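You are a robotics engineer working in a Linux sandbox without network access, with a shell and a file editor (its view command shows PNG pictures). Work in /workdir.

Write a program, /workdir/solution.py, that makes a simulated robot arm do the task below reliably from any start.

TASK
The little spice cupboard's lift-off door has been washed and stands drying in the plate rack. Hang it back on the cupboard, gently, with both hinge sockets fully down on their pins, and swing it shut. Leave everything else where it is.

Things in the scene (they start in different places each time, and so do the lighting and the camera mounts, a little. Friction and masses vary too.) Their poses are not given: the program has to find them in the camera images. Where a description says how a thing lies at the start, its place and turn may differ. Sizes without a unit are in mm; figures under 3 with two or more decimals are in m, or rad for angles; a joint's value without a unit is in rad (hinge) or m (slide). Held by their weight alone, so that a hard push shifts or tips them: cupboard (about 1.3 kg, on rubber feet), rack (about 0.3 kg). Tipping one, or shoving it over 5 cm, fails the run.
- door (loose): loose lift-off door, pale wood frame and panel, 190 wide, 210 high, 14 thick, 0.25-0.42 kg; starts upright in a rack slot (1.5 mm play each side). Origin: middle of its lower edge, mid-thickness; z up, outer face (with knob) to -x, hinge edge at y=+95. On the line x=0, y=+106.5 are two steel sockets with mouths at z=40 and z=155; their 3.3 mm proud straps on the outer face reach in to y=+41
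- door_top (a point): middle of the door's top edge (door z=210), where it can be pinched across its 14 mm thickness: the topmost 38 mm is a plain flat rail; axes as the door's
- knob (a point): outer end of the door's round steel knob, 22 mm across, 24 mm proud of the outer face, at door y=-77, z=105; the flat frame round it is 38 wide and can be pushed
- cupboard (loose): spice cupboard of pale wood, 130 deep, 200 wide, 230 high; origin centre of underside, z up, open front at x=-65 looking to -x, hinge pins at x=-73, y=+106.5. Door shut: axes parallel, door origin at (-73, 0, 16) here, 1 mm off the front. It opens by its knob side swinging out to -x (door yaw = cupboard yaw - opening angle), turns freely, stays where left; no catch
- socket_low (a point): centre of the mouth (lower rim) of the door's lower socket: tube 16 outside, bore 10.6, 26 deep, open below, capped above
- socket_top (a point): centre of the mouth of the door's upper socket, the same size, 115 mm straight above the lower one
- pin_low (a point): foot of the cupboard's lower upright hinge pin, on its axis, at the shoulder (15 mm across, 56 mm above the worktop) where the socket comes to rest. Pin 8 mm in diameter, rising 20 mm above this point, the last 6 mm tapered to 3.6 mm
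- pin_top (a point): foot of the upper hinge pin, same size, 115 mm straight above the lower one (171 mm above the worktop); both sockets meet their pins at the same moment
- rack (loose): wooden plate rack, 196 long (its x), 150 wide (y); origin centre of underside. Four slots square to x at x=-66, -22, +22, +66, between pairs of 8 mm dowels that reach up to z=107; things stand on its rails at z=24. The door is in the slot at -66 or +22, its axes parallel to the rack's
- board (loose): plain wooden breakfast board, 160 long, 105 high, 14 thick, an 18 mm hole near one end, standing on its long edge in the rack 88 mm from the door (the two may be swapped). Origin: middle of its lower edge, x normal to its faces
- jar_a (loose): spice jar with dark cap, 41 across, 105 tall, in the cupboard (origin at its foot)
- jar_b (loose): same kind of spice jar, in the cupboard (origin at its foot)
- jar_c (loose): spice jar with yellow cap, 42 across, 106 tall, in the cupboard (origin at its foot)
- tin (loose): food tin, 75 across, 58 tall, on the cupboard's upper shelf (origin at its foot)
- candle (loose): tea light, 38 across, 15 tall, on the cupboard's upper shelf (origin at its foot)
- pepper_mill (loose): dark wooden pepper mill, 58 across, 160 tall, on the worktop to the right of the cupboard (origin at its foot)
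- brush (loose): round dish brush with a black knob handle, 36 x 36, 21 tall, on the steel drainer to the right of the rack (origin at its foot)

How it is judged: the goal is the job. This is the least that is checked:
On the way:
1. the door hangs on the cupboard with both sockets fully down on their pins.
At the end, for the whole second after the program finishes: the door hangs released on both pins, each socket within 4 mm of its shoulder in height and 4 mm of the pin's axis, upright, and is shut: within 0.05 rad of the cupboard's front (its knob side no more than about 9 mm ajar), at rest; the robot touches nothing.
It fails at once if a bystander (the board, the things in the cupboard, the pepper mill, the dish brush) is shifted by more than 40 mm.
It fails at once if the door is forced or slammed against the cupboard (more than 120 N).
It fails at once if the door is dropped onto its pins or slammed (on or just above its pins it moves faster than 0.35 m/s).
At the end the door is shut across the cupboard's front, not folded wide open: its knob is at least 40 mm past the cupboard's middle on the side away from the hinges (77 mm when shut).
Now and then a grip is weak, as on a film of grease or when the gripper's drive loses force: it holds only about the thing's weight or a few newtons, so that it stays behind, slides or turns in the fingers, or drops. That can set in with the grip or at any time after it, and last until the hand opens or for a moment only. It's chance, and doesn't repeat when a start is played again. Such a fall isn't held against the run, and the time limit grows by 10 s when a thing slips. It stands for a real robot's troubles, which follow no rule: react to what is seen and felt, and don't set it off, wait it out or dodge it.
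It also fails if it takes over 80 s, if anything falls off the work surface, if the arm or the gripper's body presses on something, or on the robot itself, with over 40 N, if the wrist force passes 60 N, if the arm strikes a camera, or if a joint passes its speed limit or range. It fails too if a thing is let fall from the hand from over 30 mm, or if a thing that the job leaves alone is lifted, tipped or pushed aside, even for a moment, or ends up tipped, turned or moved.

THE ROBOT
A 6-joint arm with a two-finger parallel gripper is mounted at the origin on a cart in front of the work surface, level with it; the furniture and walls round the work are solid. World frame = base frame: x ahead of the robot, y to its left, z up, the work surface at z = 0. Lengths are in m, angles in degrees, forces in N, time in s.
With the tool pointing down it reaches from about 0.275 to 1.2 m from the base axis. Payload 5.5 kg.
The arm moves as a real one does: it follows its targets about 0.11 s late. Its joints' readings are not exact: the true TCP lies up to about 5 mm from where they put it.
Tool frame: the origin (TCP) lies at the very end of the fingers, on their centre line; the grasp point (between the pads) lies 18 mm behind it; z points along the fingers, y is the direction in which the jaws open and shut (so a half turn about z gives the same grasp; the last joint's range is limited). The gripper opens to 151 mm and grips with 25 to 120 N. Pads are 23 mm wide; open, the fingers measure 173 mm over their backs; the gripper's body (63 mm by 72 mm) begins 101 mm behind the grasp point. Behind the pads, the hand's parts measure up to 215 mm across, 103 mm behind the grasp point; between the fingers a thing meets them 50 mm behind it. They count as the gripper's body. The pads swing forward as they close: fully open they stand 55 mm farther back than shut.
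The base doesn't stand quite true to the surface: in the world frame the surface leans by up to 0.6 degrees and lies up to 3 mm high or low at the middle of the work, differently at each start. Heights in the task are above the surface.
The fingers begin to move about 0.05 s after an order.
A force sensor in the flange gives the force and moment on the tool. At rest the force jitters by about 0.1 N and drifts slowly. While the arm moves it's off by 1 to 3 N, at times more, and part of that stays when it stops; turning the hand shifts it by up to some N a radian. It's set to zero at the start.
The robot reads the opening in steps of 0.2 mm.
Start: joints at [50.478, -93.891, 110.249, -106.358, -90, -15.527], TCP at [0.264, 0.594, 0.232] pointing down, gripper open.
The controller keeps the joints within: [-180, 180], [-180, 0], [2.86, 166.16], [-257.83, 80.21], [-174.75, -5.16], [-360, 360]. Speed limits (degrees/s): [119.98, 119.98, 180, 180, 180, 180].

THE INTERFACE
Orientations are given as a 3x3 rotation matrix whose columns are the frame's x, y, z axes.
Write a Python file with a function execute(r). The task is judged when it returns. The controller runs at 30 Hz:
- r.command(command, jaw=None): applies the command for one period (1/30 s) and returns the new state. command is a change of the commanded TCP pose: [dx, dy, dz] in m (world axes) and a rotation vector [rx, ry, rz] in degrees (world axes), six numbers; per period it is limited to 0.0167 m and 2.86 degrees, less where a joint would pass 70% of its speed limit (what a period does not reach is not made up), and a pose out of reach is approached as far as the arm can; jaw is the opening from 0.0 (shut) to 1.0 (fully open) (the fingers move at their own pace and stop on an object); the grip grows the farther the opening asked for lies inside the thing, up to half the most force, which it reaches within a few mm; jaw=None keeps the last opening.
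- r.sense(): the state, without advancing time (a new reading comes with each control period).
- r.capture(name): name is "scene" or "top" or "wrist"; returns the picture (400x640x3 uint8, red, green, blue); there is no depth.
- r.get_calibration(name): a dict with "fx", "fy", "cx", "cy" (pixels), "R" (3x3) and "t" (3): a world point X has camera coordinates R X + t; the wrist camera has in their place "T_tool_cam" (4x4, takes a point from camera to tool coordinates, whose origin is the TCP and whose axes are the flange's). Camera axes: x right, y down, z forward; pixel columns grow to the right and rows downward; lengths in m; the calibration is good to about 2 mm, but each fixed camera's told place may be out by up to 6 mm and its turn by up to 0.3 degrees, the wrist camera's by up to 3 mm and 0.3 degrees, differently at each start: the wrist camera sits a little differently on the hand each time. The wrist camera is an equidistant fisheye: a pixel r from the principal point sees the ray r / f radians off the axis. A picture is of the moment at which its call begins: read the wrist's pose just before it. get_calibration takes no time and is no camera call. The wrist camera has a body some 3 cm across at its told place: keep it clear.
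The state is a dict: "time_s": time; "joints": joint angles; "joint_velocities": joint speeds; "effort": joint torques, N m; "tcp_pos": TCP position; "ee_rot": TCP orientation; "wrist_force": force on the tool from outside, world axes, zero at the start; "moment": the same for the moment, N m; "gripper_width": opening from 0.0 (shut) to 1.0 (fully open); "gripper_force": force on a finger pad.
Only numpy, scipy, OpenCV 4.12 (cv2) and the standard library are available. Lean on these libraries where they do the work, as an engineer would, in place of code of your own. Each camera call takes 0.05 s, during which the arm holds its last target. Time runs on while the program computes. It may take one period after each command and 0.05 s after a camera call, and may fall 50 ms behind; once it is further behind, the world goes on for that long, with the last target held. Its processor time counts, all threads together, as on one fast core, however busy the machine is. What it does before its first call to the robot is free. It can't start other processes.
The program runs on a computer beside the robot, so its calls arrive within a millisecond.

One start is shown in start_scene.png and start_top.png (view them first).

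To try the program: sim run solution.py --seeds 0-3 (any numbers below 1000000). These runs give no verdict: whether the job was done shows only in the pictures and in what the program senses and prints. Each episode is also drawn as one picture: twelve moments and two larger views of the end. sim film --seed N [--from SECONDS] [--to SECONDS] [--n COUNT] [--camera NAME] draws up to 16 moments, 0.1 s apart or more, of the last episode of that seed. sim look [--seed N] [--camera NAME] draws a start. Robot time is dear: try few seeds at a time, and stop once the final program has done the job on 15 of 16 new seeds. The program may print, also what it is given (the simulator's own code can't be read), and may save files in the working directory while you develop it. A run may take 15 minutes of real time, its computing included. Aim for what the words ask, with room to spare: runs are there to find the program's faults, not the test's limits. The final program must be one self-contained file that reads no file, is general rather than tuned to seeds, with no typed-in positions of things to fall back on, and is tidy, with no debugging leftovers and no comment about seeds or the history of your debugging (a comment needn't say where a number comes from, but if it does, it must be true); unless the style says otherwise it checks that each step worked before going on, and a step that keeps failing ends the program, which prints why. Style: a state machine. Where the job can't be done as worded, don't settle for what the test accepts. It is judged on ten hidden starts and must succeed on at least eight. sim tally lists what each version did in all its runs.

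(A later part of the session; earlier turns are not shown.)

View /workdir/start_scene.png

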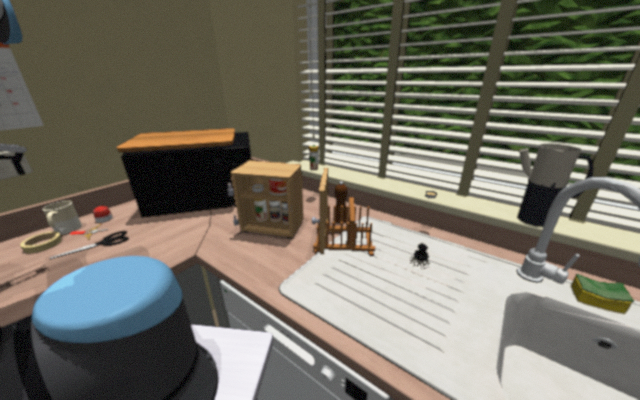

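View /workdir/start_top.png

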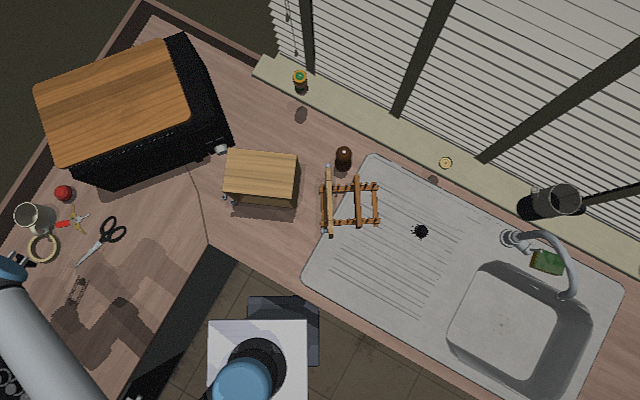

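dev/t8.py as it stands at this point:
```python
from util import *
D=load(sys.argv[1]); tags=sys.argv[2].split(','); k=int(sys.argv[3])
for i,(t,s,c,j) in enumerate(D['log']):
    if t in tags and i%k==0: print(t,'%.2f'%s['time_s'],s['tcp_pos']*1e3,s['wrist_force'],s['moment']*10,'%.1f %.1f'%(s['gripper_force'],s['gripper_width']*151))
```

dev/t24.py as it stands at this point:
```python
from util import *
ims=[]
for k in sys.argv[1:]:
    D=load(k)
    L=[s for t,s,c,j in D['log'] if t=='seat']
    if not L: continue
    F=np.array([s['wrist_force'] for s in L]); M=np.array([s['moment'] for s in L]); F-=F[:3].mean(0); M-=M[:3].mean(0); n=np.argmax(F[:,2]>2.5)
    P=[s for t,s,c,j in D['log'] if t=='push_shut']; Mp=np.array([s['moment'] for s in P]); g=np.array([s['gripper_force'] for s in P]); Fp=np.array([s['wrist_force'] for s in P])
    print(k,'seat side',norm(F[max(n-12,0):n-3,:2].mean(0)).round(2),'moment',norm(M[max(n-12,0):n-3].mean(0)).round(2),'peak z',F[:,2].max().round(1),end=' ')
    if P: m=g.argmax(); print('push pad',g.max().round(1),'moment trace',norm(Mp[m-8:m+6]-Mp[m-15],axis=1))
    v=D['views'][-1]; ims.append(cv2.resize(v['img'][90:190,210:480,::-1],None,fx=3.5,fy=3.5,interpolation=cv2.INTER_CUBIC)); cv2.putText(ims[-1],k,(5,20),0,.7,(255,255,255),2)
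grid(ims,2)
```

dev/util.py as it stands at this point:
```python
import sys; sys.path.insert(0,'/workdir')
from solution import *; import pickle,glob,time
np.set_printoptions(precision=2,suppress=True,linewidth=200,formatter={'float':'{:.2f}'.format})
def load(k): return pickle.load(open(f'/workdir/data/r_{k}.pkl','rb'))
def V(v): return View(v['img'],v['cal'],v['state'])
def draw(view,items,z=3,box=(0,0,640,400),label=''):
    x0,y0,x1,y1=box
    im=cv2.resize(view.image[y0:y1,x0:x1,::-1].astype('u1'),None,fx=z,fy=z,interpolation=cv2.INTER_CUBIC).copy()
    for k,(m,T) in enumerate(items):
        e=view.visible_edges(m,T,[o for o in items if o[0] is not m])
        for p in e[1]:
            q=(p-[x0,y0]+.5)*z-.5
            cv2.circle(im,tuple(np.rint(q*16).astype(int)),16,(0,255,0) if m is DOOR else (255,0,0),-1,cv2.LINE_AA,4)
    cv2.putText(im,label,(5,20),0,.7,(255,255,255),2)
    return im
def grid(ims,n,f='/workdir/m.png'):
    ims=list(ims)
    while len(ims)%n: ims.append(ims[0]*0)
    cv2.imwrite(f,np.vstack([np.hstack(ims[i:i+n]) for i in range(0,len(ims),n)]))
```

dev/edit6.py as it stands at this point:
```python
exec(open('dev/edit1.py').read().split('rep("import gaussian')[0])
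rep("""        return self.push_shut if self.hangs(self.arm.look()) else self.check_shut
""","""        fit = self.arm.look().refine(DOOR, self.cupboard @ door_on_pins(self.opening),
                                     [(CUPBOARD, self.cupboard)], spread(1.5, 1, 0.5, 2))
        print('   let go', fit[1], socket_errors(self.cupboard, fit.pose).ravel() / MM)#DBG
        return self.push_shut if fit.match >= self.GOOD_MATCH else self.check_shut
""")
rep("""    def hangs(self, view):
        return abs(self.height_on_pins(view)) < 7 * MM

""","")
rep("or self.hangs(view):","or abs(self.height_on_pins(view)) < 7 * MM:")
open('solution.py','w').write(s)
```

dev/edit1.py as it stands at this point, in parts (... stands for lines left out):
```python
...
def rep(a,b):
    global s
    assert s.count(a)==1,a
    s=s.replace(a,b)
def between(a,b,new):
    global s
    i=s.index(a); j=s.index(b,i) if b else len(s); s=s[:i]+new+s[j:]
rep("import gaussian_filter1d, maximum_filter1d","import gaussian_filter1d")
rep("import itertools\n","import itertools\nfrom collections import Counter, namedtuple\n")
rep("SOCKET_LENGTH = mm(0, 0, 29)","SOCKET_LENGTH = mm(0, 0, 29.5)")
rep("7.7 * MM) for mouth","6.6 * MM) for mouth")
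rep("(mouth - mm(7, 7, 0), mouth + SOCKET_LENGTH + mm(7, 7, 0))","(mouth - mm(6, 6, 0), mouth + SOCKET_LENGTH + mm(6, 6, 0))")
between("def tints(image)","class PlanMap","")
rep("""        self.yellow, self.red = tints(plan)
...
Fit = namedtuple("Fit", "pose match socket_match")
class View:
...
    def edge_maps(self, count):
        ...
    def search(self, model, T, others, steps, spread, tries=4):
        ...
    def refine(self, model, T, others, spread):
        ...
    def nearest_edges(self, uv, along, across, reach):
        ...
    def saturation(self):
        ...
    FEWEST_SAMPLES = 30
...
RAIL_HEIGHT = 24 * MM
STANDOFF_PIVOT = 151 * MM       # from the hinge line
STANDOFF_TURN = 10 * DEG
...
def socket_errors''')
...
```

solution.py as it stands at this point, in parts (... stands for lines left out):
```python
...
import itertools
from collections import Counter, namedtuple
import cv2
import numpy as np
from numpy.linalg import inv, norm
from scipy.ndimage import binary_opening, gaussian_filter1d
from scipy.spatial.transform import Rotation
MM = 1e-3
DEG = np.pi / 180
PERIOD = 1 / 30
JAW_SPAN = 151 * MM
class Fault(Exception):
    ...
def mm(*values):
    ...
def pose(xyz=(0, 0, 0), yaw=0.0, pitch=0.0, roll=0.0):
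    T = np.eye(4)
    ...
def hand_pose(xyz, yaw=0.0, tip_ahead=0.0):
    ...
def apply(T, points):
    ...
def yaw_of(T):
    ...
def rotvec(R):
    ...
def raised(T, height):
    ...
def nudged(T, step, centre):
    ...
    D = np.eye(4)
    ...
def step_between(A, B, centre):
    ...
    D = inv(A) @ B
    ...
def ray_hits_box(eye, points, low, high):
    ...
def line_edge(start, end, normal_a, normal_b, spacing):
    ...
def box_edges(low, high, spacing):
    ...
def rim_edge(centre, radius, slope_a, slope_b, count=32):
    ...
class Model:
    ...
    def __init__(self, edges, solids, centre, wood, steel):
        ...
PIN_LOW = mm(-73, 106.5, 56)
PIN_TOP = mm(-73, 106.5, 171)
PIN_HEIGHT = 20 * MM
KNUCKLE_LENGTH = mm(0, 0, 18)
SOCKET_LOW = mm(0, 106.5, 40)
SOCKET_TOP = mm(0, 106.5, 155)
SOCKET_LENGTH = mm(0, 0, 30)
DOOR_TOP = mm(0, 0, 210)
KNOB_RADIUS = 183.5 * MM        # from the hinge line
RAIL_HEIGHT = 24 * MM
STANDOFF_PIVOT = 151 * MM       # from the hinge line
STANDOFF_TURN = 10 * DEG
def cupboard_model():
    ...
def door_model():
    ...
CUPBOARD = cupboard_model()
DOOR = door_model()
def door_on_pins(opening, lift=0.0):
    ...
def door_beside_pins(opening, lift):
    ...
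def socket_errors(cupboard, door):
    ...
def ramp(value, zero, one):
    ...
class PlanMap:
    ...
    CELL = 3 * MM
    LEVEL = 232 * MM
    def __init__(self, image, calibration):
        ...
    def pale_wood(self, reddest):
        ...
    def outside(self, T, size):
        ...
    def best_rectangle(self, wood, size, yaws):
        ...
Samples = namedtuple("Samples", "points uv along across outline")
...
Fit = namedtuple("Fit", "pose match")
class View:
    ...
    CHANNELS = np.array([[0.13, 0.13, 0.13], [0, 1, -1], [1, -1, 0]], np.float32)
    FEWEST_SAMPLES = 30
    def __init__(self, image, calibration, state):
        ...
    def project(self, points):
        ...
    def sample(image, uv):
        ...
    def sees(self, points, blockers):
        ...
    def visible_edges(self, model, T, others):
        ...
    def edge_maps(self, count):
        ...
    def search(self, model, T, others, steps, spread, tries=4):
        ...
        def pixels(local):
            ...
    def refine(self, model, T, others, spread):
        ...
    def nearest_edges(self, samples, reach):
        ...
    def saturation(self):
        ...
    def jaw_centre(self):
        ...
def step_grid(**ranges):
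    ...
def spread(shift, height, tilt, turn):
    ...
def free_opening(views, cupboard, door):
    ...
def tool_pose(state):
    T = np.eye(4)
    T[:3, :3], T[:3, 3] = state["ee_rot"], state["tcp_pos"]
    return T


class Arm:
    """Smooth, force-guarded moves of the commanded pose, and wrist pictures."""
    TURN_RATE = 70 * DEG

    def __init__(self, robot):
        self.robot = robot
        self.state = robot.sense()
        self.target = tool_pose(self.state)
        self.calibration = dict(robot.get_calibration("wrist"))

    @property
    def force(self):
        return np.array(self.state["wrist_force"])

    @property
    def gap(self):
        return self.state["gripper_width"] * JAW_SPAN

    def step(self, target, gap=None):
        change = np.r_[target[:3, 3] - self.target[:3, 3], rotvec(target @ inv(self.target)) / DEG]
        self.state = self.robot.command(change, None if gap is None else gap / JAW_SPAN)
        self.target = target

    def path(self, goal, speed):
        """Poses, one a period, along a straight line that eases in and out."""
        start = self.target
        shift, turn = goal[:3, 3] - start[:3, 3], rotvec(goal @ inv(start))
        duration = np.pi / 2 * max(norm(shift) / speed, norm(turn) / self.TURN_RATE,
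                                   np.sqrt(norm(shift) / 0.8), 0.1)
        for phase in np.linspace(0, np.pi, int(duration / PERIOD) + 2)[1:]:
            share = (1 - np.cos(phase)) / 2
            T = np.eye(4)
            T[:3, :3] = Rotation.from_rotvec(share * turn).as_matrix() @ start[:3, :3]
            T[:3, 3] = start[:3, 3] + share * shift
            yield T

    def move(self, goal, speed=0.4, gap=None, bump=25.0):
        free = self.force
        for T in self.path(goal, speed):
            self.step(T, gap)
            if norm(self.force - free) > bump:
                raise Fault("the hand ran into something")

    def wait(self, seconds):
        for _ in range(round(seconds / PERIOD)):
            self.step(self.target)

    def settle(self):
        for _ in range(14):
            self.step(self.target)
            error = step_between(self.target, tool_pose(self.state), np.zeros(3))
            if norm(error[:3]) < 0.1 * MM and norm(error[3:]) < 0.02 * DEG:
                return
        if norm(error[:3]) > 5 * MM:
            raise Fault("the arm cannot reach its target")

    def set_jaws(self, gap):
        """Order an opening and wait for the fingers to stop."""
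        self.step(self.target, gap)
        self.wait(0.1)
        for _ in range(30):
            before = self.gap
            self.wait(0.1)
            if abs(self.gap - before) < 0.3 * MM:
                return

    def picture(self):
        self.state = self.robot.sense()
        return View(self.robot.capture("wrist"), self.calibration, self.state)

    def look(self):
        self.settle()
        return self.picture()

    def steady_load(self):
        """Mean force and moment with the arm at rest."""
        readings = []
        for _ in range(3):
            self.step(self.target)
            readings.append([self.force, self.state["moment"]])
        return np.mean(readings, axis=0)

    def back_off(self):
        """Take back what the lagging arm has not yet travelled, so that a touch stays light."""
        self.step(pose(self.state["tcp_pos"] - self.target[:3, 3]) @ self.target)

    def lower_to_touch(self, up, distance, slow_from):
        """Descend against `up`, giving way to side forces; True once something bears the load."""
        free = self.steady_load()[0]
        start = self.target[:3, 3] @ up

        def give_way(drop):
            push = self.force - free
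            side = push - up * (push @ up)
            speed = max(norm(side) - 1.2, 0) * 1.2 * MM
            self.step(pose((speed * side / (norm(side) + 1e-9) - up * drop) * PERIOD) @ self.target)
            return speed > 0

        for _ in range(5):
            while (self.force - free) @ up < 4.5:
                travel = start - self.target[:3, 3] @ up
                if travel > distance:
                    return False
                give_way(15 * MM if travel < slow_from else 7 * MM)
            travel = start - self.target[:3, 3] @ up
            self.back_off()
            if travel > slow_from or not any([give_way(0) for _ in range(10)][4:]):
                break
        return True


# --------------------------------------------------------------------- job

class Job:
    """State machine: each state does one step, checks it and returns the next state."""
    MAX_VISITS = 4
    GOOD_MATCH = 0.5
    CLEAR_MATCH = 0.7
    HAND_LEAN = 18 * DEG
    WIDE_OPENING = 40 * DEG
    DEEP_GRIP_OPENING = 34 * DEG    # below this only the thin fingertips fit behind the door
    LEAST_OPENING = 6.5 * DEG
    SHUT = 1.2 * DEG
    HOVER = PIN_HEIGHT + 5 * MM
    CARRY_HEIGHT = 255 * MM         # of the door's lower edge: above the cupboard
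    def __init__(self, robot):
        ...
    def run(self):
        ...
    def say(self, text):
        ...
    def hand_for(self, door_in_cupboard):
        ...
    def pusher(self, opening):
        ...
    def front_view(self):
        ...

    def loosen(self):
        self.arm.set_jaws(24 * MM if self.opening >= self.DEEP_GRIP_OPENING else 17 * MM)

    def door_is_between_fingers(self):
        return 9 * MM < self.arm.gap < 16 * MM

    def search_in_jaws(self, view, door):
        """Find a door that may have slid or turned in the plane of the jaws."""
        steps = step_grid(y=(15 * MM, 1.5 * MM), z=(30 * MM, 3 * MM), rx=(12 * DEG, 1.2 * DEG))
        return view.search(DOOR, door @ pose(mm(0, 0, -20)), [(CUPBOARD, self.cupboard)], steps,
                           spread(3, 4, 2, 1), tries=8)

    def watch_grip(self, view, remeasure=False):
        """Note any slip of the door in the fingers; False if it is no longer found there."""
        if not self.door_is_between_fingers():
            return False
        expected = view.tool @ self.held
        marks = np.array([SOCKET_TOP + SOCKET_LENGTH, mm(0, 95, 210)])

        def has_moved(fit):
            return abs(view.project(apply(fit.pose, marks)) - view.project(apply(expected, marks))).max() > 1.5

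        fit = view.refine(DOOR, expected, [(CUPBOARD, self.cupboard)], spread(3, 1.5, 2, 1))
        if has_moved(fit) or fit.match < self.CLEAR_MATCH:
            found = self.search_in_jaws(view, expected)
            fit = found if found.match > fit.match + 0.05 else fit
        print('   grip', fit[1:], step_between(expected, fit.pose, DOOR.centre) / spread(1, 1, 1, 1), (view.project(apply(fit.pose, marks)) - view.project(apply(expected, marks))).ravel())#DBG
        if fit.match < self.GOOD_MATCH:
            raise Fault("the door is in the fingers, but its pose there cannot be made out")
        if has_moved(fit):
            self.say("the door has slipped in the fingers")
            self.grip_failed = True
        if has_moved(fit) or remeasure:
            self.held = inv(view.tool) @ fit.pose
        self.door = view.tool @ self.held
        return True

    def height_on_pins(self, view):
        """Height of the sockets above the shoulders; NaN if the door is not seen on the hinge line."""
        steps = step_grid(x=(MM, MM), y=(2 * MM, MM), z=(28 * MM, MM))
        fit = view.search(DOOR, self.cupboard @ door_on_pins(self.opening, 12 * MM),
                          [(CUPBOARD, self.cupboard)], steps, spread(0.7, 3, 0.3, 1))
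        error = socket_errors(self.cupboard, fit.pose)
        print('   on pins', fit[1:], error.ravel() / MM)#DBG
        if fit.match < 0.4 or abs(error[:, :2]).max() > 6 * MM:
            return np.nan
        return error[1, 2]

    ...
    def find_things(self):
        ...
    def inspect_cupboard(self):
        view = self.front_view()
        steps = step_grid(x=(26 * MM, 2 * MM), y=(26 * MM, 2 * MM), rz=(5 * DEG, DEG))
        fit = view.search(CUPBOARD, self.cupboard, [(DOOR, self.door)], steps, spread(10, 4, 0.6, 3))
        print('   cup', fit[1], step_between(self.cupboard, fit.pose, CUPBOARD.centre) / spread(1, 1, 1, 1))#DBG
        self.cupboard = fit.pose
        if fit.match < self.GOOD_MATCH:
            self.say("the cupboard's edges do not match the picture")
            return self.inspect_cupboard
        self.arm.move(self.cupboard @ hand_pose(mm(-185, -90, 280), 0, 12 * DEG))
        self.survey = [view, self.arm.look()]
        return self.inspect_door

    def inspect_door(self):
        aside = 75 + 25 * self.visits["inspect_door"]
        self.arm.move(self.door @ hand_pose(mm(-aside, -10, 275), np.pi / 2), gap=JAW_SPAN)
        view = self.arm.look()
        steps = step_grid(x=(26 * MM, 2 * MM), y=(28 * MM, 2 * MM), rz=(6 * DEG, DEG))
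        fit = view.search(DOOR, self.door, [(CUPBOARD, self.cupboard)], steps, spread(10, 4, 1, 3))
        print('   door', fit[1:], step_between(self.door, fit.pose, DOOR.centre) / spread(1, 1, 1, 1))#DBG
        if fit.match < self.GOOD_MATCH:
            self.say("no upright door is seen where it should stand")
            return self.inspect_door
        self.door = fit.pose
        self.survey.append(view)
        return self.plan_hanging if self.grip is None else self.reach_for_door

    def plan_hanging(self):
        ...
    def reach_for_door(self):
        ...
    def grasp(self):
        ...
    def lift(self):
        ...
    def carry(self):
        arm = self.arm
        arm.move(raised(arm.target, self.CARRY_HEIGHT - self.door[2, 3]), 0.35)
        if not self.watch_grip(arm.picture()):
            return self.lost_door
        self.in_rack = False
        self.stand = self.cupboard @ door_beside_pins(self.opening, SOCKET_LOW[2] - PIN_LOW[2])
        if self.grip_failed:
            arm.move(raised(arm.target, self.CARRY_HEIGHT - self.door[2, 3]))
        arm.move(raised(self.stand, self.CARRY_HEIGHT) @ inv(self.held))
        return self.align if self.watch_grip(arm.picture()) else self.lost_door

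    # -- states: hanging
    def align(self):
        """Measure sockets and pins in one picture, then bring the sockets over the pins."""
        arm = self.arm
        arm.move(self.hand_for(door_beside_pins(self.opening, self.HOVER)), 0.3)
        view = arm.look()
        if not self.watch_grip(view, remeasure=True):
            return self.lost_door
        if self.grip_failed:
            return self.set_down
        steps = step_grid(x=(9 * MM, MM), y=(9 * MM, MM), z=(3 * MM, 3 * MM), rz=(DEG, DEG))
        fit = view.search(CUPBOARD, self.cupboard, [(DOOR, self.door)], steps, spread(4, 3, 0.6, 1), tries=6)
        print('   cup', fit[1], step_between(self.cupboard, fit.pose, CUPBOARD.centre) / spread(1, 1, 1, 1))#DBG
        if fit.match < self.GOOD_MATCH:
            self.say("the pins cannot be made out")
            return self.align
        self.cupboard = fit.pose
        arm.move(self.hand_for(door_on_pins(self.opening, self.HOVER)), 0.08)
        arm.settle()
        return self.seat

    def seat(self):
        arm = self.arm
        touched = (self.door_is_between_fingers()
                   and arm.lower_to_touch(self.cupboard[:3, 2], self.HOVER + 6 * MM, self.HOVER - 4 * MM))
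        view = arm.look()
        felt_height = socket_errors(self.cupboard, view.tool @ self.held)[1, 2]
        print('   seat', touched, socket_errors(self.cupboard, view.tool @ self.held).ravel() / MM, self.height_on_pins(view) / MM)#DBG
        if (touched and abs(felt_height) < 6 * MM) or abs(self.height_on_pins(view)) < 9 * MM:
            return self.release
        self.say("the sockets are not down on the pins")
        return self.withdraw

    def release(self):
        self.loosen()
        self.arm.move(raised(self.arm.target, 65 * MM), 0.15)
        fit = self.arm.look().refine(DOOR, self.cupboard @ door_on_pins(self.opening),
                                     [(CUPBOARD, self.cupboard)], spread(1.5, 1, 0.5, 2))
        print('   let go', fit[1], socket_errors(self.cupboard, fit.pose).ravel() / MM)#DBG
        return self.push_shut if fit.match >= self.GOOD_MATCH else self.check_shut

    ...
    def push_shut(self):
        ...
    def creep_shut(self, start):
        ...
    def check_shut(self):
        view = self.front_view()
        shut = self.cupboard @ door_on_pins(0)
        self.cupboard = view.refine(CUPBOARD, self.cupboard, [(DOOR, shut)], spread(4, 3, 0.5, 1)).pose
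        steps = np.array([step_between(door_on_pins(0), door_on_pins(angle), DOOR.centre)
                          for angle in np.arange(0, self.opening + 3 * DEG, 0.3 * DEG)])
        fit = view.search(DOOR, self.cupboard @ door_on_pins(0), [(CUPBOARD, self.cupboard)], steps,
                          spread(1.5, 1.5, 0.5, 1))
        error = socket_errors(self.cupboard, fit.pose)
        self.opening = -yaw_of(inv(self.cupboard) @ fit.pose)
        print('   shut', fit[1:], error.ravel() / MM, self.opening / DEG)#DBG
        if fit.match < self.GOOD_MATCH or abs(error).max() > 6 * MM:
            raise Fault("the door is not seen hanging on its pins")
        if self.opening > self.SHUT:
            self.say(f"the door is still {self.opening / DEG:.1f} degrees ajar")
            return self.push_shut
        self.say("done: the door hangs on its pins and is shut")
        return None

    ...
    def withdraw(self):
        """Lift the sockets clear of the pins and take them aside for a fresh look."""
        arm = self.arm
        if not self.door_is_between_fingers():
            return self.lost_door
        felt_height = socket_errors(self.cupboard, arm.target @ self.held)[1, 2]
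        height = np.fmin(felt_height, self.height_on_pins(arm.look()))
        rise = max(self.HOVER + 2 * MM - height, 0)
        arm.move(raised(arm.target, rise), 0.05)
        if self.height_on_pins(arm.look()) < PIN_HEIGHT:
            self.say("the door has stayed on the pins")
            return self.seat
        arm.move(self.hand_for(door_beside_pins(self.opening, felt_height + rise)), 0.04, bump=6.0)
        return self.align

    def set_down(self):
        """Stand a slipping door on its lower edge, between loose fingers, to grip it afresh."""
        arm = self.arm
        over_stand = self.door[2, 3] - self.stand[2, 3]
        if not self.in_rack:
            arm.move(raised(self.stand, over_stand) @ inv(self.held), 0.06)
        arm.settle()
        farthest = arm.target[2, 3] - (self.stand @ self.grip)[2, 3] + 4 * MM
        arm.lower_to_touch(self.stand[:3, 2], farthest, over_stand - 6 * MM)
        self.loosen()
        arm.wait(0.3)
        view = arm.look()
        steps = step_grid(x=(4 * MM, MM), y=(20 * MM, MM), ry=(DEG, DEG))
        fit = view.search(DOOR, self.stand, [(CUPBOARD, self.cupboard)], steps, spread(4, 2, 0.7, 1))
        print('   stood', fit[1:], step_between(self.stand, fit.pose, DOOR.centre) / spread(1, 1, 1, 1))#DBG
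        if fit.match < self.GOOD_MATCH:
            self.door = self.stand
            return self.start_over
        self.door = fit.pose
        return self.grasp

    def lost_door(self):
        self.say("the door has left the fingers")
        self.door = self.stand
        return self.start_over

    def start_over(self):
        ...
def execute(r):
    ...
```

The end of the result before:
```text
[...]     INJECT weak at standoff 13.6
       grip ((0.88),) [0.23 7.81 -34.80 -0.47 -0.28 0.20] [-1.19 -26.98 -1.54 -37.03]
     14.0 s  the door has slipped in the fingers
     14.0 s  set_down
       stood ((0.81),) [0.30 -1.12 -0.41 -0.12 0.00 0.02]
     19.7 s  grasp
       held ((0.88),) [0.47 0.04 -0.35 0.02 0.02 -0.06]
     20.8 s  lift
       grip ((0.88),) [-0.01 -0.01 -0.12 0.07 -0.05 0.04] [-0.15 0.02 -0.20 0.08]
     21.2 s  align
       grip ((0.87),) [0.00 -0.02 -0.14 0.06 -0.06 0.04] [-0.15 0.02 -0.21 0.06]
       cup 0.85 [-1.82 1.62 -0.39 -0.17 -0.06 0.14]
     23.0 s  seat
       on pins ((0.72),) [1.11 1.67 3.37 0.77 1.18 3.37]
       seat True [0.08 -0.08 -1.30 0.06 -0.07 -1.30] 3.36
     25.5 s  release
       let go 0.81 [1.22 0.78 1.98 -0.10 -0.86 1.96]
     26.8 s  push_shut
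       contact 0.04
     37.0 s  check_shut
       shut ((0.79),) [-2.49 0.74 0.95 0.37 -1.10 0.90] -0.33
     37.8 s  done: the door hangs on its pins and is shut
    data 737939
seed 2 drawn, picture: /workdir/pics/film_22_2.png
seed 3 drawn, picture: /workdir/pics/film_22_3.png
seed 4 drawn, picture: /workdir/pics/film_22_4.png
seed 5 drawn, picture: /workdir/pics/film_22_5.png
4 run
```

```bash
cd /workdir; sim film --seed 3 --from 9.8 --to 11.0 --n 12 --camera wrist; python3 dev/t8.py i200676 carry 1 | sed -n 8,34p
```

```text
picture: /workdir/pics/part_0_3.png
carry 9.87 [426.82 -335.76 218.01] [-0.18 -2.91 -6.74] [-9.57 -12.86 0.16] 59.6 11.9
carry 9.90 [426.84 -335.79 224.14] [-0.17 -3.60 -6.26] [-9.12 -12.82 0.29] 59.6 11.9
carry 9.93 [426.88 -335.81 231.24] [-0.74 -3.33 -5.84] [-6.54 -13.96 -0.02] 59.7 11.9
carry 9.97 [426.94 -335.82 239.24] [0.12 -3.69 -7.54] [-6.90 -13.72 -0.09] 59.7 11.9
carry 10.00 [426.99 -335.88 248.04] [-0.02 -2.79 -7.36] [-6.42 -13.66 -0.32] 59.7 11.9
carry 10.03 [427.04 -335.93 257.56] [-0.58 -1.42 -6.49] [-6.00 -13.11 -0.31] 17.5 13.5
carry 10.07 [427.10 -336.04 267.74] [0.38 -1.35 -2.17] [-4.56 -9.08 -0.16] 0.0 14.8
carry 10.10 [427.20 -336.17 278.48] [0.38 -2.02 -1.76] [-4.53 -8.99 -0.12] 0.0 15.0
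carry 10.13 [427.28 -336.27 289.54] [-0.70 -2.29 -1.36] [-4.51 -8.94 -0.12] 0.0 15.0
carry 10.17 [427.33 -336.33 300.83] [-0.47 -1.88 -1.83] [-4.22 -8.75 -0.13] 0.0 15.0
carry 10.20 [427.37 -336.38 312.23] [-0.50 -2.27 -0.65] [-4.33 -8.65 -0.03] 0.0 15.0
carry 10.23 [427.41 -336.41 323.63] [0.26 -4.07 -0.81] [-4.23 -8.50 -0.31] 0.0 15.0
carry 10.27 [427.43 -336.46 334.91] [1.04 -3.61 -0.15] [-4.20 -8.48 -0.08] 0.0 15.0
carry 10.30 [427.46 -336.48 345.95] [-0.77 -3.60 0.40] [-4.20 -8.36 -0.23] 0.0 15.0
carry 10.33 [427.47 -336.50 356.62] [-0.82 -3.87 -0.09] [-4.05 -8.25 -0.25] 0.0 15.0
carry 10.37 [427.48 -336.51 366.82] [-1.63 -1.60 -0.68] [-4.06 -8.19 -0.17] 0.0 15.0
carry 10.40 [427.48 -336.52 376.41] [-0.21 -1.77 -0.54] [-4.00 -8.04 -0.33] 0.0 15.0
carry 10.43 [427.49 -336.52 385.32] [-1.54 -3.11 -0.50] [-3.88 -7.94 -0.15] 0.0 15.0
carry 10.47 [427.48 -336.53 393.43] [-0.53 -2.58 -0.28] [-4.06 -7.92 -0.22] 0.0 15.0
carry 10.50 [427.48 -336.52 400.65] [-1.28 -2.56 1.39] [-3.92 -7.81 -0.19] 0.0 13.5
carry 10.53 [427.47 -336.52 406.91] [-0.10 -2.43 0.96] [-3.75 -7.75 -0.23] 0.0 8.6
carry 10.57 [427.47 -336.52 412.14] [-0.18 -2.16 0.58] [-3.80 -7.75 -0.29] 0.0 3.3
carry 10.60 [427.46 -336.51 416.28] [-0.13 -2.93 0.69] [-3.78 -7.53 -0.34] 0.0 0.4
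carry 16.07 [451.39 -346.38 202.69] [-0.21 -2.61 -5.14] [-5.97 -12.74 -0.19] 59.6 11.9
carry 16.10 [451.34 -346.32 202.79] [0.09 -2.59 -5.65] [-6.17 -13.20 -0.04] 59.6 11.9
carry 16.13 [451.27 -346.24 203.15] [0.02 -2.85 -6.22] [-6.46 -13.61 -0.14] 59.6 11.9
carry 16.17 [451.18 -346.13 204.13] [0.03 -2.56 -6.70] [-6.29 -13.90 -0.21] 59.6 11.9
```

View /workdir/pics/part_0_3.png

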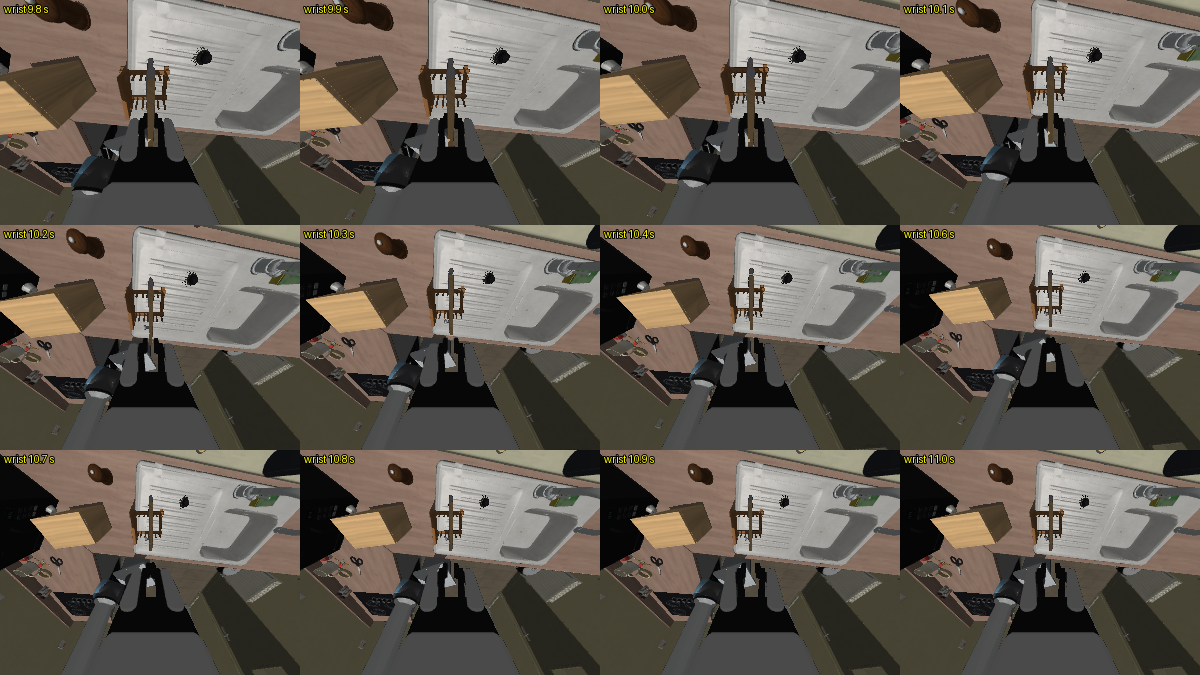

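```bash
cd /workdir; cat > dev/edit8.py <<'E'
exec(open('dev/edit1.py').read().split('rep("import gaussian')[0])
rep("""        steps = step_grid(x=(26 * MM, 2 * MM), y=(28 * MM, 2 * MM), rz=(6 * DEG, DEG))
""","""        lengthwise = 28 * MM if self.visits["inspect_door"] == 1 else 60 * MM   # a dropped door bounces
        steps = step_grid(x=(26 * MM, 2 * MM), y=(lengthwise, 2 * MM), rz=(6 * DEG, DEG))
""")
open('solution.py','w').write(s)
E
python3 dev/edit8.py
cat > dev/inject.py <<'E'

_seat=Job.seat
def seat(self):
    R=self.robot; key='%06d'%(abs(R.cal['top']['t'][0]*1e9)%1e6); n=self.visits['seat']
    if n==1:
        d={'261429':(0,.0055,0),'324384':(-.003,0,0)}[key]; print('INJECT offset',d)
        self.arm.move(pose(d)@self.arm.target); self.arm.settle()
    if n==2 and key=='261429':
        print('INJECT weak'); self.arm.step(self.arm.target,13.85*MM)
    return _seat(self)
Job.seat=seat
E
cat solution.py dev/inject.py dev/rec.py  | sed "s#data/r_%s#data/r_i%s#" > dev/injected.py; sim run dev/injected.py --seeds 2,4 | sed 's/np.float64//g; s/\(\.[0-9][0-9]\)[0-9]*/\1/g' | awk '/seed|peaks/{print} /align/{p=1} p; /data/{p=0}'; python3 dev/t24.py i324384 i261429
```

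```text
seed 2: ran (32.15 s, 1.82 s of it while the program computed)
  peaks (forces smoothed over 0.04 s; joint_speed as a share of its limit): {'wrist_N': 7.71, 'joint_speed': 0.55}
     11.8 s  align
       grip ((0.87),) [0.17 0.10 -0.15 0.09 -0.08 0.12] [-0.10 -0.18 -0.13 -0.12]
       cup 0.92 [0.74 -1.56 2.15 0.04 -0.10 0.30]
     14.4 s  seat
    INJECT offset (-0.00, 0, 0)
       on pins ((0.70),) [-0.67 1.05 1.98 -1.24 0.43 1.98]
       seat True [-1.73 -0.24 -0.60 -1.75 -0.26 -0.60] 1.98
     17.8 s  release
       let go 0.78 [0.32 1.60 2.28 -1.01 -0.14 2.26]
     19.2 s  push_shut
       contact -0.50
     29.8 s  check_shut
       shut ((0.85),) [-0.61 0.66 0.50 -0.40 -1.29 0.49] -0.14
     30.7 s  done: the door hangs on its pins and is shut
    data 324384
seed 4: ran (33.58 s, 2.33 s of it while the program computed)
  peaks (forces smoothed over 0.04 s; joint_speed as a share of its limit): {'wrist_N': 6.98, 'joint_speed': 0.49}
     11.3 s  align
       grip ((0.88),) [0.07 0.10 0.34 0.03 -0.05 0.08] [-0.14 0.01 -0.17 0.14]
       cup 0.88 [-1.42 -0.50 0.01 -0.19 0.07 0.10]
     13.9 s  seat
    INJECT offset (0, 0.00, 0)
       on pins ((0.48),) [-2.52 4.73 7.80 -2.66 4.88 7.80]
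       seat True [-2.13 5.10 18.62 -2.17 5.08 18.62] 7.80
       on pins ((0.48),) [-2.52 4.73 7.80 -2.66 4.88 7.80]
     16.0 s  release
       let go 0.43 [2.21 -0.32 0.23 2.27 -0.72 0.23]
     17.5 s  check_shut
       shut ((0.55),) [2.73 -1.36 0.21 2.57 -1.23 0.21] 43.72
     19.2 s  the door is still 43.7 degrees ajar
     19.2 s  push_shut
       contact -3.95
     31.2 s  check_shut
       shut ((0.38),) [4.64 -3.19 -0.23 5.00 -2.30 -0.24] 2.28
    stopped: the door is not seen hanging on its pins
    data 261429
seed 2 drawn, picture: /workdir/pics/film_24_2.png
seed 4 drawn, picture: /workdir/pics/film_24_4.png
i324384 seat side 1.18 moment 0.55 peak z 5.0 push pad 2.0 moment trace [0.00 0.01 0.02 0.03 0.16 0.50 0.82 1.10 1.24 1.24 1.13 1.01 0.86 0.68]
i261429 seat side 0.24 moment 0.07 peak z 6.1 push pad 0.1 moment trace [0.05 0.05 0.06 0.07 0.08 0.14 0.11 0.10 0.15 0.13 0.16 0.16 0.18 0.19]
```

```bash
cd /workdir; python3 dev/t8.py i261429 seat,release 2 | sed -n 6,45p; cat > dev/t25.py <<'E'
from util import *
vs=load('i261429')['views']; C=vs[-4]['cupboard']
grid([draw(V(v),[(CUPBOARD,C)],z=3,box=(190,0,510,230)) for v in vs[-4:]],2)
E
python3 dev/t25.py
```

View /workdir/m.png

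```text
seat 14.30 [495.27 64.58 207.66] [0.28 3.50 -2.04] [6.49 -11.93 -0.42] 59.6 11.9
seat 14.37 [495.26 64.62 207.66] [0.40 3.37 -1.74] [6.52 -12.15 -0.54] 59.6 11.9
seat 14.43 [495.27 64.62 207.66] [0.30 3.44 -1.79] [6.42 -11.87 -0.44] 59.6 11.9
seat 14.50 [495.26 64.64 207.65] [0.19 3.43 -1.78] [6.53 -12.12 -0.42] 59.6 11.9
seat 14.57 [495.27 64.64 207.66] [0.37 3.45 -1.97] [6.47 -12.01 -0.36] 59.6 11.9
seat 14.63 [495.27 64.64 207.66] [0.33 3.58 -1.69] [6.44 -12.02 -0.51] 59.6 11.9
seat 14.70 [495.27 64.64 207.66] [0.26 3.43 -1.91] [6.36 -11.87 -0.41] 59.6 11.9
seat 14.77 [495.31 64.63 207.41] [0.52 3.22 -1.61] [6.36 -11.98 -0.55] 59.6 11.9
seat 14.83 [495.31 64.62 206.65] [0.24 3.24 -1.41] [6.40 -11.87 -0.38] 59.6 11.9
seat 14.90 [495.28 64.62 205.69] [0.48 3.45 -1.95] [6.41 -11.93 -0.38] 59.6 11.9
seat 14.97 [495.26 64.62 204.69] [0.27 3.28 -1.75] [6.25 -11.92 -0.54] 59.6 11.9
seat 15.03 [495.25 64.61 203.69] [0.33 3.25 -1.68] [6.34 -12.03 -0.42] 59.6 11.9
seat 15.10 [495.24 64.60 202.69] [0.27 3.21 -1.62] [6.26 -11.84 -0.35] 59.6 11.9
seat 15.17 [495.28 64.58 201.76] [-0.16 3.09 1.18] [5.54 -9.28 -0.47] 60.0 11.9
seat 15.23 [495.41 64.55 200.92] [-0.42 3.04 4.15] [4.49 -6.88 -0.42] 60.4 11.9
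seat 15.30 [495.42 64.54 200.93] [0.47 3.69 2.52] [6.10 -11.31 -0.55] 60.5 11.9
seat 15.37 [495.51 64.57 201.30] [0.74 3.32 1.96] [6.49 -12.58 -0.42] 60.3 11.9
seat 15.43 [495.50 64.57 201.39] [0.51 3.48 1.58] [6.62 -13.19 -0.42] 60.2 11.9
seat 15.50 [495.49 64.58 201.40] [0.62 3.60 1.41] [6.46 -13.45 -0.48] 60.2 11.9
seat 15.57 [495.49 64.58 201.40] [0.69 3.49 1.49] [6.51 -13.67 -0.41] 60.2 11.9
seat 15.63 [495.48 64.58 201.40] [0.61 3.53 1.47] [6.59 -13.63 -0.44] 60.2 11.9
seat 15.70 [495.48 64.58 201.40] [0.65 3.61 1.32] [6.58 -13.57 -0.51] 60.2 11.9
seat 15.77 [495.49 64.58 201.40] [0.55 3.40 1.47] [6.34 -13.62 -0.40] 60.2 11.9
seat 15.83 [495.49 64.58 201.40] [0.61 3.52 1.49] [6.41 -13.55 -0.44] 60.2 11.9
seat 15.90 [495.48 64.58 201.40] [0.74 3.46 1.47] [6.46 -13.66 -0.33] 60.2 11.9
seat 15.97 [495.49 64.58 201.40] [0.62 3.54 1.39] [6.50 -13.55 -0.43] 60.2 11.9
seat 16.03 [495.48 64.58 201.40] [0.76 3.50 1.55] [6.59 -13.56 -0.34] 60.2 11.9
release 16.29 [495.48 64.59 201.40] [0.44 3.61 1.69] [6.40 -12.10 -0.47] 17.9 13.5
release 16.36 [495.36 64.56 201.34] [-0.04 3.41 1.31] [4.92 -8.84 -0.51] 0.0 23.0
release 16.43 [495.34 64.57 201.34] [0.01 3.21 1.35] [4.95 -8.91 -0.47] 0.0 23.9
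release 16.49 [495.28 64.57 201.30] [0.15 3.23 1.37] [5.13 -8.84 -0.40] 0.0 23.9
release 16.56 [495.33 64.56 201.33] [0.22 3.41 1.26] [5.04 -8.91 -0.43] 0.0 23.9
release 16.62 [495.34 64.55 201.38] [0.55 3.48 1.05] [5.49 -8.95 -0.62] 0.0 23.9
release 16.69 [495.20 64.58 202.21] [0.53 3.14 0.45] [5.09 -9.51 -0.37] 0.0 23.9
release 16.76 [495.10 64.58 205.07] [0.70 3.46 -0.33] [5.22 -9.47 -0.45] 0.0 23.9
release 16.82 [495.09 64.58 210.35] [-0.38 3.62 0.67] [5.05 -9.47 -0.56] 0.0 23.9
release 16.89 [495.14 64.57 217.70] [0.09 3.67 0.36] [5.07 -9.33 -0.47] 0.0 23.9
release 16.96 [495.23 64.57 226.49] [0.22 3.68 1.30] [5.14 -9.04 -0.46] 0.0 23.9
release 17.02 [495.32 64.57 235.93] [1.62 3.67 1.17] [5.00 -8.93 -0.41] 0.0 23.9
release 17.09 [495.42 64.56 245.19] [0.56 3.47 1.02] [4.82 -8.68 -0.44] 0.0 23.9
```

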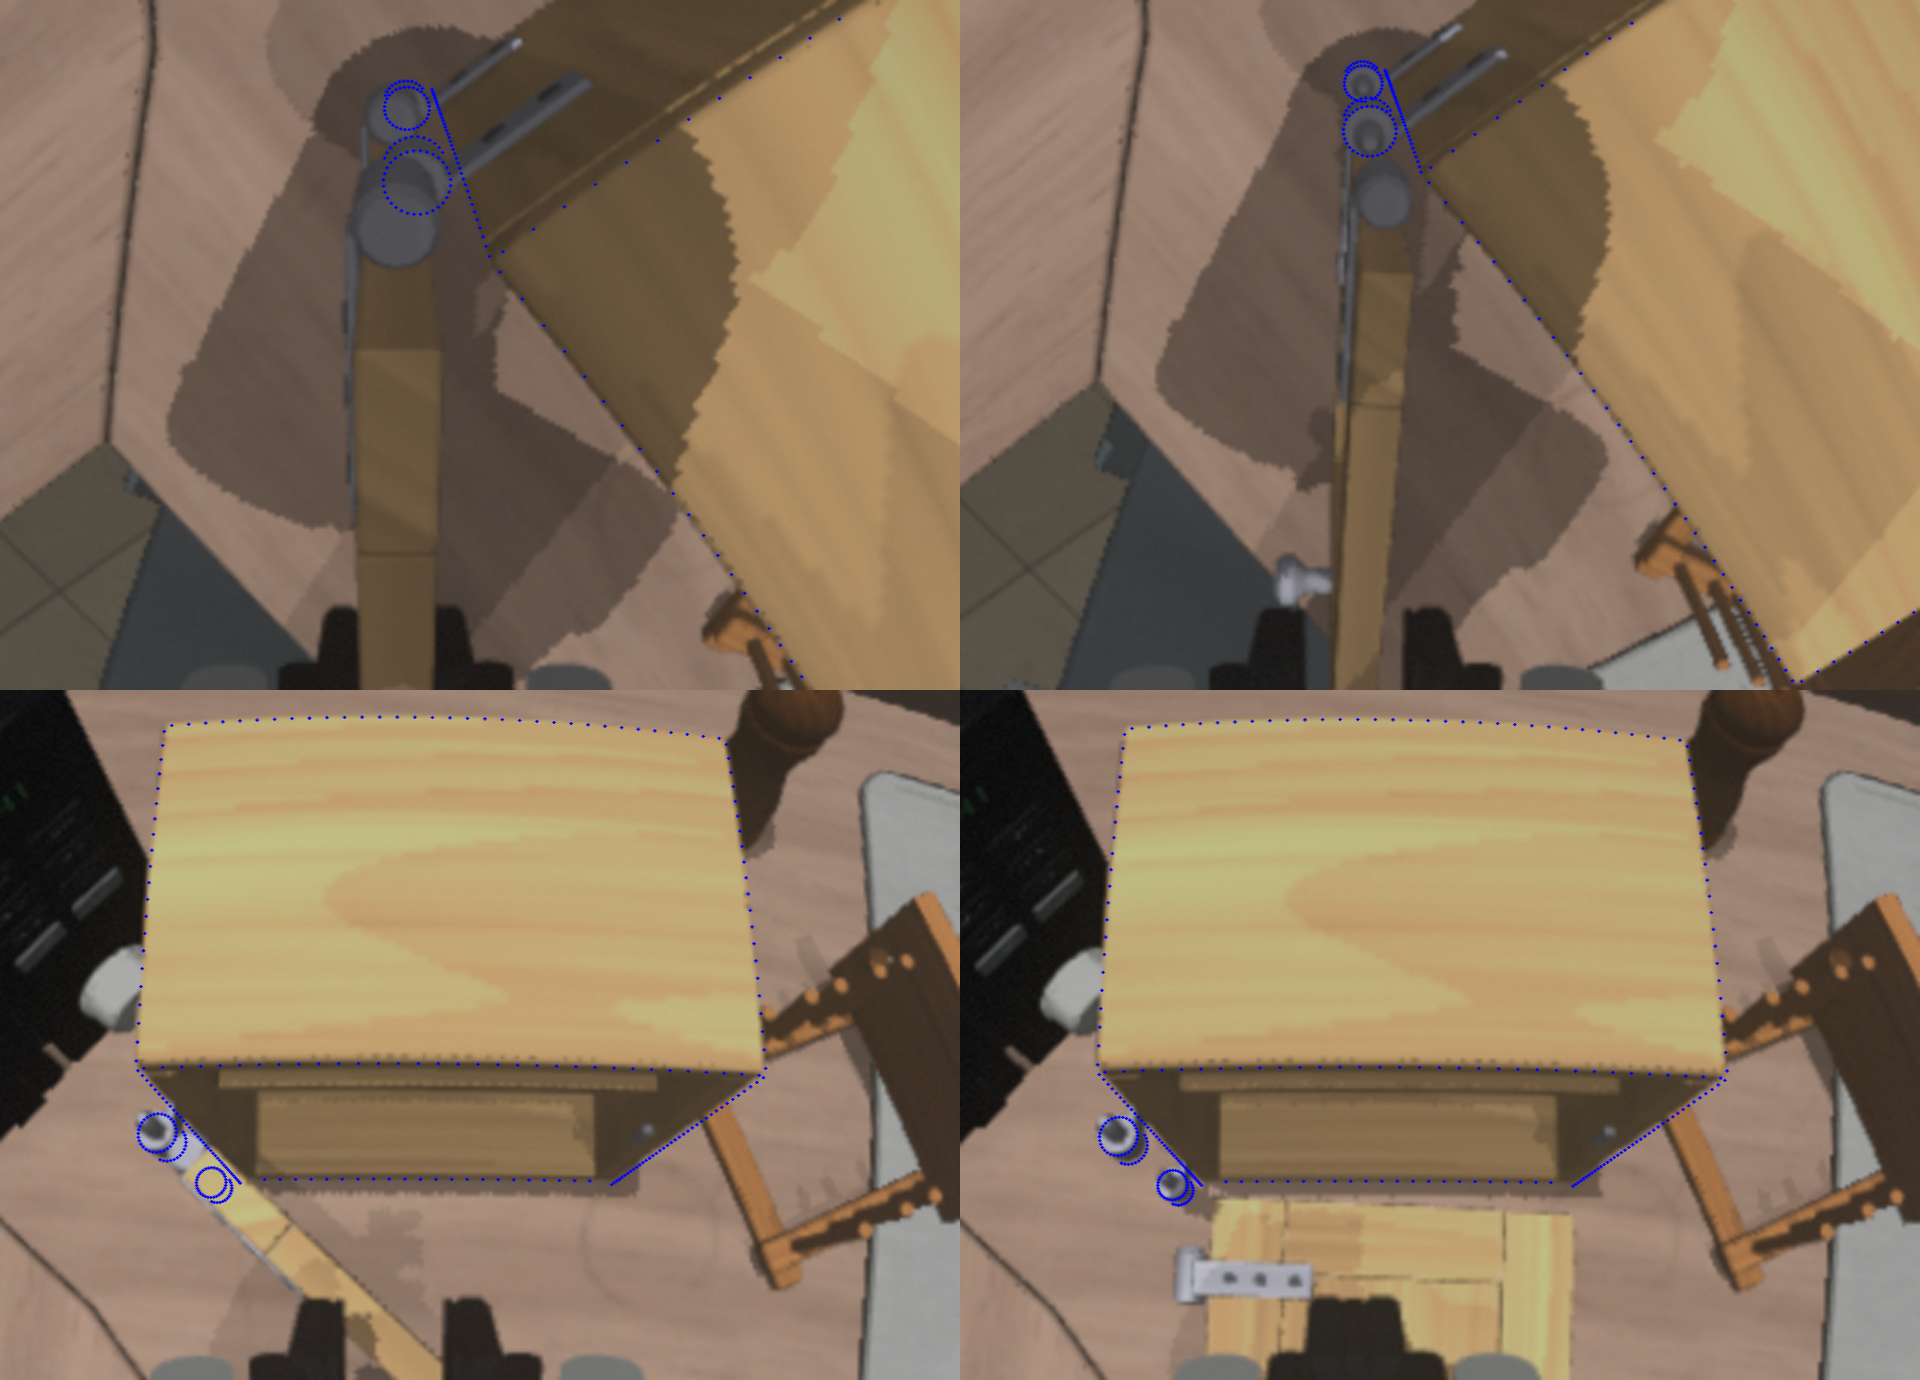

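```bash
cd /workdir; cat > dev/edit9.py <<'E'
exec(open('dev/edit1.py').read().split('rep("import gaussian')[0])
between("    def watch_grip","    def height_on_pins",'''    def fit_in_jaws(self, view):
        """The door's fit, and how many pixels its hinge corner has moved since it was measured."""
        expected = view.tool @ self.held
        others = [(CUPBOARD, self.cupboard)]
        marks = np.array([SOCKET_TOP + SOCKET_LENGTH, mm(0, 95, 210)])

        def shift(fit):
            return abs(view.project(apply(fit.pose, marks)) - view.project(apply(expected, marks))).max()

        fit = view.refine(DOOR, expected, others, spread(3, 1.5, 2, 1))
        if shift(fit) > self.SLIP_PIXELS or fit.match < self.CLEAR_MATCH:
            steps = step_grid(y=(15 * MM, 1.5 * MM), z=(30 * MM, 3 * MM), rx=(12 * DEG, 1.2 * DEG))
            found = view.search(DOOR, expected @ pose(mm(0, 0, -20)), others, steps, spread(3, 4, 2, 1), 8)
            fit = found if found.match > fit.match + 0.05 else fit
        print('   grip', fit[1], step_between(expected, fit.pose, DOOR.centre) / spread(1, 1, 1, 1), shift(fit))#DBG
        return fit, shift(fit)

    def watch_grip(self, view, remeasure=False):
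        """Note any slip of the door in the fingers; False if it has left them."""
        if not self.door_is_between_fingers():
            return False
        fit, shift = self.fit_in_jaws(view)
        seen = fit.match >= self.GOOD_MATCH
        if shift > self.SLIP_PIXELS or not seen:
            self.say("the door has slipped in the fingers")
            self.grip_failed = True
        if seen and (self.grip_failed or remeasure):
            self.held = inv(view.tool) @ fit.pose
        self.door = view.tool @ self.held
        return True

    def has_slid_far(self, view):
        """A coarser test for over the pins, where the hinge's halves blend in the picture."""
        if not self.door_is_between_fingers():
            return True
        fit, shift = self.fit_in_jaws(view)
        return shift > 2 * self.SLIP_PIXELS or fit.match < self.GOOD_MATCH

    def felt_height(self):
        """Height of the sockets above the shoulders, if the door has not slid in the fingers."""
        return socket_errors(self.cupboard, tool_pose(self.arm.state) @ self.held)[1, 2]

''')
between("    def search_in_jaws","    def fit_in_jaws","")
rep("    def height_on_pins(self, view):","    def seen_height(self, view):")
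rep("if fit.match < 0.4 or abs(error[:, :2]).max() > 6 * MM:","if fit.match < 0.55 or abs(error[:, :2]).max() > 3.5 * MM:")
rep("    CLEAR_MATCH = 0.7\n","    CLEAR_MATCH = 0.7\n    SLIP_PIXELS = 1.5\n")
between("        view = arm.look()\n        felt_height","    def release",'''        view = arm.look()
        print('   seat', touched, socket_errors(self.cupboard, view.tool @ self.held).ravel() / MM)#DBG
        # Below the pins' tapered ends only the shoulders can stop the door.
        if touched and -6 * MM < self.felt_height() < 10 * MM:
            return self.release
        if self.has_slid_far(view) and abs(self.seen_height(view)) < 9 * MM:
            return self.release
        self.say("the sockets are not down on the pins")
        return self.withdraw

''')
rep("return self.push_shut if fit.match >= self.GOOD_MATCH else self.check_shut","return self.push_shut if fit.match >= 0.6 else self.lost_door")
between("        felt_height = socket_errors(self.cupboard, arm.target","        return self.align\n\n    def set_down",'''        view = arm.look()
        height = self.felt_height()
        if self.has_slid_far(view):
            height = np.fmin(height, self.seen_height(view))
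        arm.move(raised(arm.target, max(self.HOVER + 2 * MM - height, 0)), 0.05)
        view = arm.look()
        if self.has_slid_far(view) and self.seen_height(view) < PIN_HEIGHT:
            self.say("the door has stayed on the pins")
            return self.seat
        arm.move(self.hand_for(door_beside_pins(self.opening, self.felt_height())), 0.04, bump=6.0)
''')
rep("""        if fit.match < self.GOOD_MATCH:
            self.say("no upright door""","""        if not self.in_rack:
            hung = view.search(DOOR, self.cupboard @ door_on_pins(self.opening), [(CUPBOARD, self.cupboard)],
                               step_grid(x=(4 * MM, MM), y=(4 * MM, MM), rz=(2 * DEG, DEG)), spread(4, 2, 1, 3))
            print('   hung', hung[1], socket_errors(self.cupboard, hung.pose).ravel() / MM)#DBG
            best = max(hung, fit, key=lambda f: f.match)
            if best.match >= self.GOOD_MATCH and abs(socket_errors(self.cupboard, best.pose)).max() < 7 * MM:
                self.opening = -yaw_of(inv(self.cupboard) @ best.pose)
                return self.push_shut
        if fit.match < self.GOOD_MATCH:
            self.say("no upright door""")
rep('''self.say("the door has left the fingers")''','''self.say("the door is not where it should be")''')
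rep("if fit.match < self.GOOD_MATCH or abs(error).max() > 6 * MM:","if fit.match < 0.6 or abs(error).max() > 6 * MM:")
open('solution.py','w').write(s)
E
python3 dev/edit9.py
cat > dev/inject.py <<'E'

_seat=Job.seat
def seat(self):
    R=self.robot; key='%06d'%(abs(R.cal['top']['t'][0]*1e9)%1e6); n=self.visits['seat']
    if n==1 and key=='261429':
        print('INJECT offset'); self.arm.move(pose((0,.0055,0))@self.arm.target); self.arm.settle()
    if n==2 and key=='261429':
        print('INJECT weak'); self.arm.move(raised(self.arm.target,-.008),.02); self.arm.step(self.arm.target,13.9*MM)
    return _seat(self)
Job.seat=seat
_push=Job.push_shut
def push_shut(self):
    R=self.robot; key='%06d'%(abs(R.cal['top']['t'][0]*1e9)%1e6)
    if key=='665856' and self.visits['push_shut']==1: print('INJECT doubt'); return self.lost_door
    return _push(self)
Job.push_shut=push_shut
E
cat solution.py dev/inject.py dev/rec.py  | sed "s#data/r_%s#data/r_i%s#" > dev/injected.py; sim run dev/injected.py --seeds 4,51 | sed 's/np.float64//g; s/\(\.[0-9][0-9]\)[0-9]*/\1/g' | awk '/seed|peaks/{print} /align/{p=1} p; /data/{p=0}'; python3 dev/t24.py i665856 i261429
```

```text
seed 4: ran (35.96 s, 2.26 s of it while the program computed)
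  peaks (forces smoothed over 0.04 s; joint_speed as a share of its limit): {'wrist_N': 7.85, 'joint_speed': 0.44}
     11.1 s  align
       grip 0.89 [0.03 0.08 0.32 0.01 -0.03 0.05] 0.15
       cup 0.86 [-1.40 -0.53 -0.02 -0.22 0.10 0.08]
     13.8 s  seat
    INJECT offset
       seat True [-2.12 5.01 18.30 -2.17 4.99 18.30]
       grip 0.82 [0.11 0.22 0.28 0.75 -0.04 0.06] 1.47
     15.9 s  the sockets are not down on the pins
     15.9 s  withdraw
       grip 0.82 [0.10 0.21 0.25 0.75 -0.04 0.06] 1.47
       grip 0.85 [0.09 0.08 0.23 0.01 -0.02 0.04] 0.05
     17.5 s  align
       grip 0.88 [0.03 0.06 0.18 0.00 -0.02 0.02] 0.04
       cup 0.89 [-0.03 0.05 0.11 0.01 0.04 0.02]
     19.1 s  seat
    INJECT weak
       seat True [-0.56 -0.33 -2.29 -0.52 -0.32 -2.29]
     22.1 s  release
       let go 0.76 [0.55 1.47 2.24 -0.56 -0.47 2.22]
     23.3 s  push_shut
       contact -0.15
     33.7 s  check_shut
       shut ((0.84),) [-2.05 0.29 0.71 0.44 -1.52 0.67] -0.45
     34.5 s  done: the door hangs on its pins and is shut
    data 261429
seed 51: ran (32.42 s, 3.67 s of it while the program computed)
  peaks (forces smoothed over 0.04 s; joint_speed as a share of its limit): {'wrist_N': 9.15, 'joint_speed': 0.48}
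     12.6 s  align
       grip 0.88 [-0.08 -0.05 0.09 -0.14 -0.12 -0.05] 0.10
       cup 0.94 [-1.38 -0.25 0.04 -0.21 0.15 -0.09]
     15.2 s  seat
       seat True [0.08 -0.04 -0.87 0.06 -0.04 -0.87]
     17.6 s  release
       let go 0.79 [0.15 1.54 2.34 -0.19 -0.80 2.32]
     18.9 s  push_shut
    INJECT doubt
     18.9 s  lost_door
     18.9 s  the door is not where it should be
     18.9 s  start_over
     19.5 s  inspect_door
       door ((0.63),) [12.84 -1.37 -0.51 1.03 0.76 -9.74]
       hung 0.69 [-0.60 1.77 0.33 -1.17 -0.91 0.30]
     20.5 s  push_shut
       contact -0.05
     30.2 s  check_shut
       shut ((0.86),) [-0.67 0.74 -0.26 -0.26 -1.09 -0.27] -0.19
     31.0 s  done: the door hangs on its pins and is shut
    data 665856
seed 4 drawn, picture: /workdir/pics/film_26_4.png
seed 51 drawn, picture: /workdir/pics/film_26_51.png
i665856 seat side 0.22 moment 0.01 peak z 8.5 push pad 2.2 moment trace [0.02 0.02 0.01 0.02 0.20 0.53 0.88 1.19 1.32 1.31 1.21 1.06 0.90 0.74]
i261429 seat side 0.08 moment 0.06 peak z 12.1 push pad 2.0 moment trace [0.02 0.01 0.02 0.02 0.25 0.57 0.87 1.12 1.25 1.23 1.13 1.02 0.85 0.68]
```

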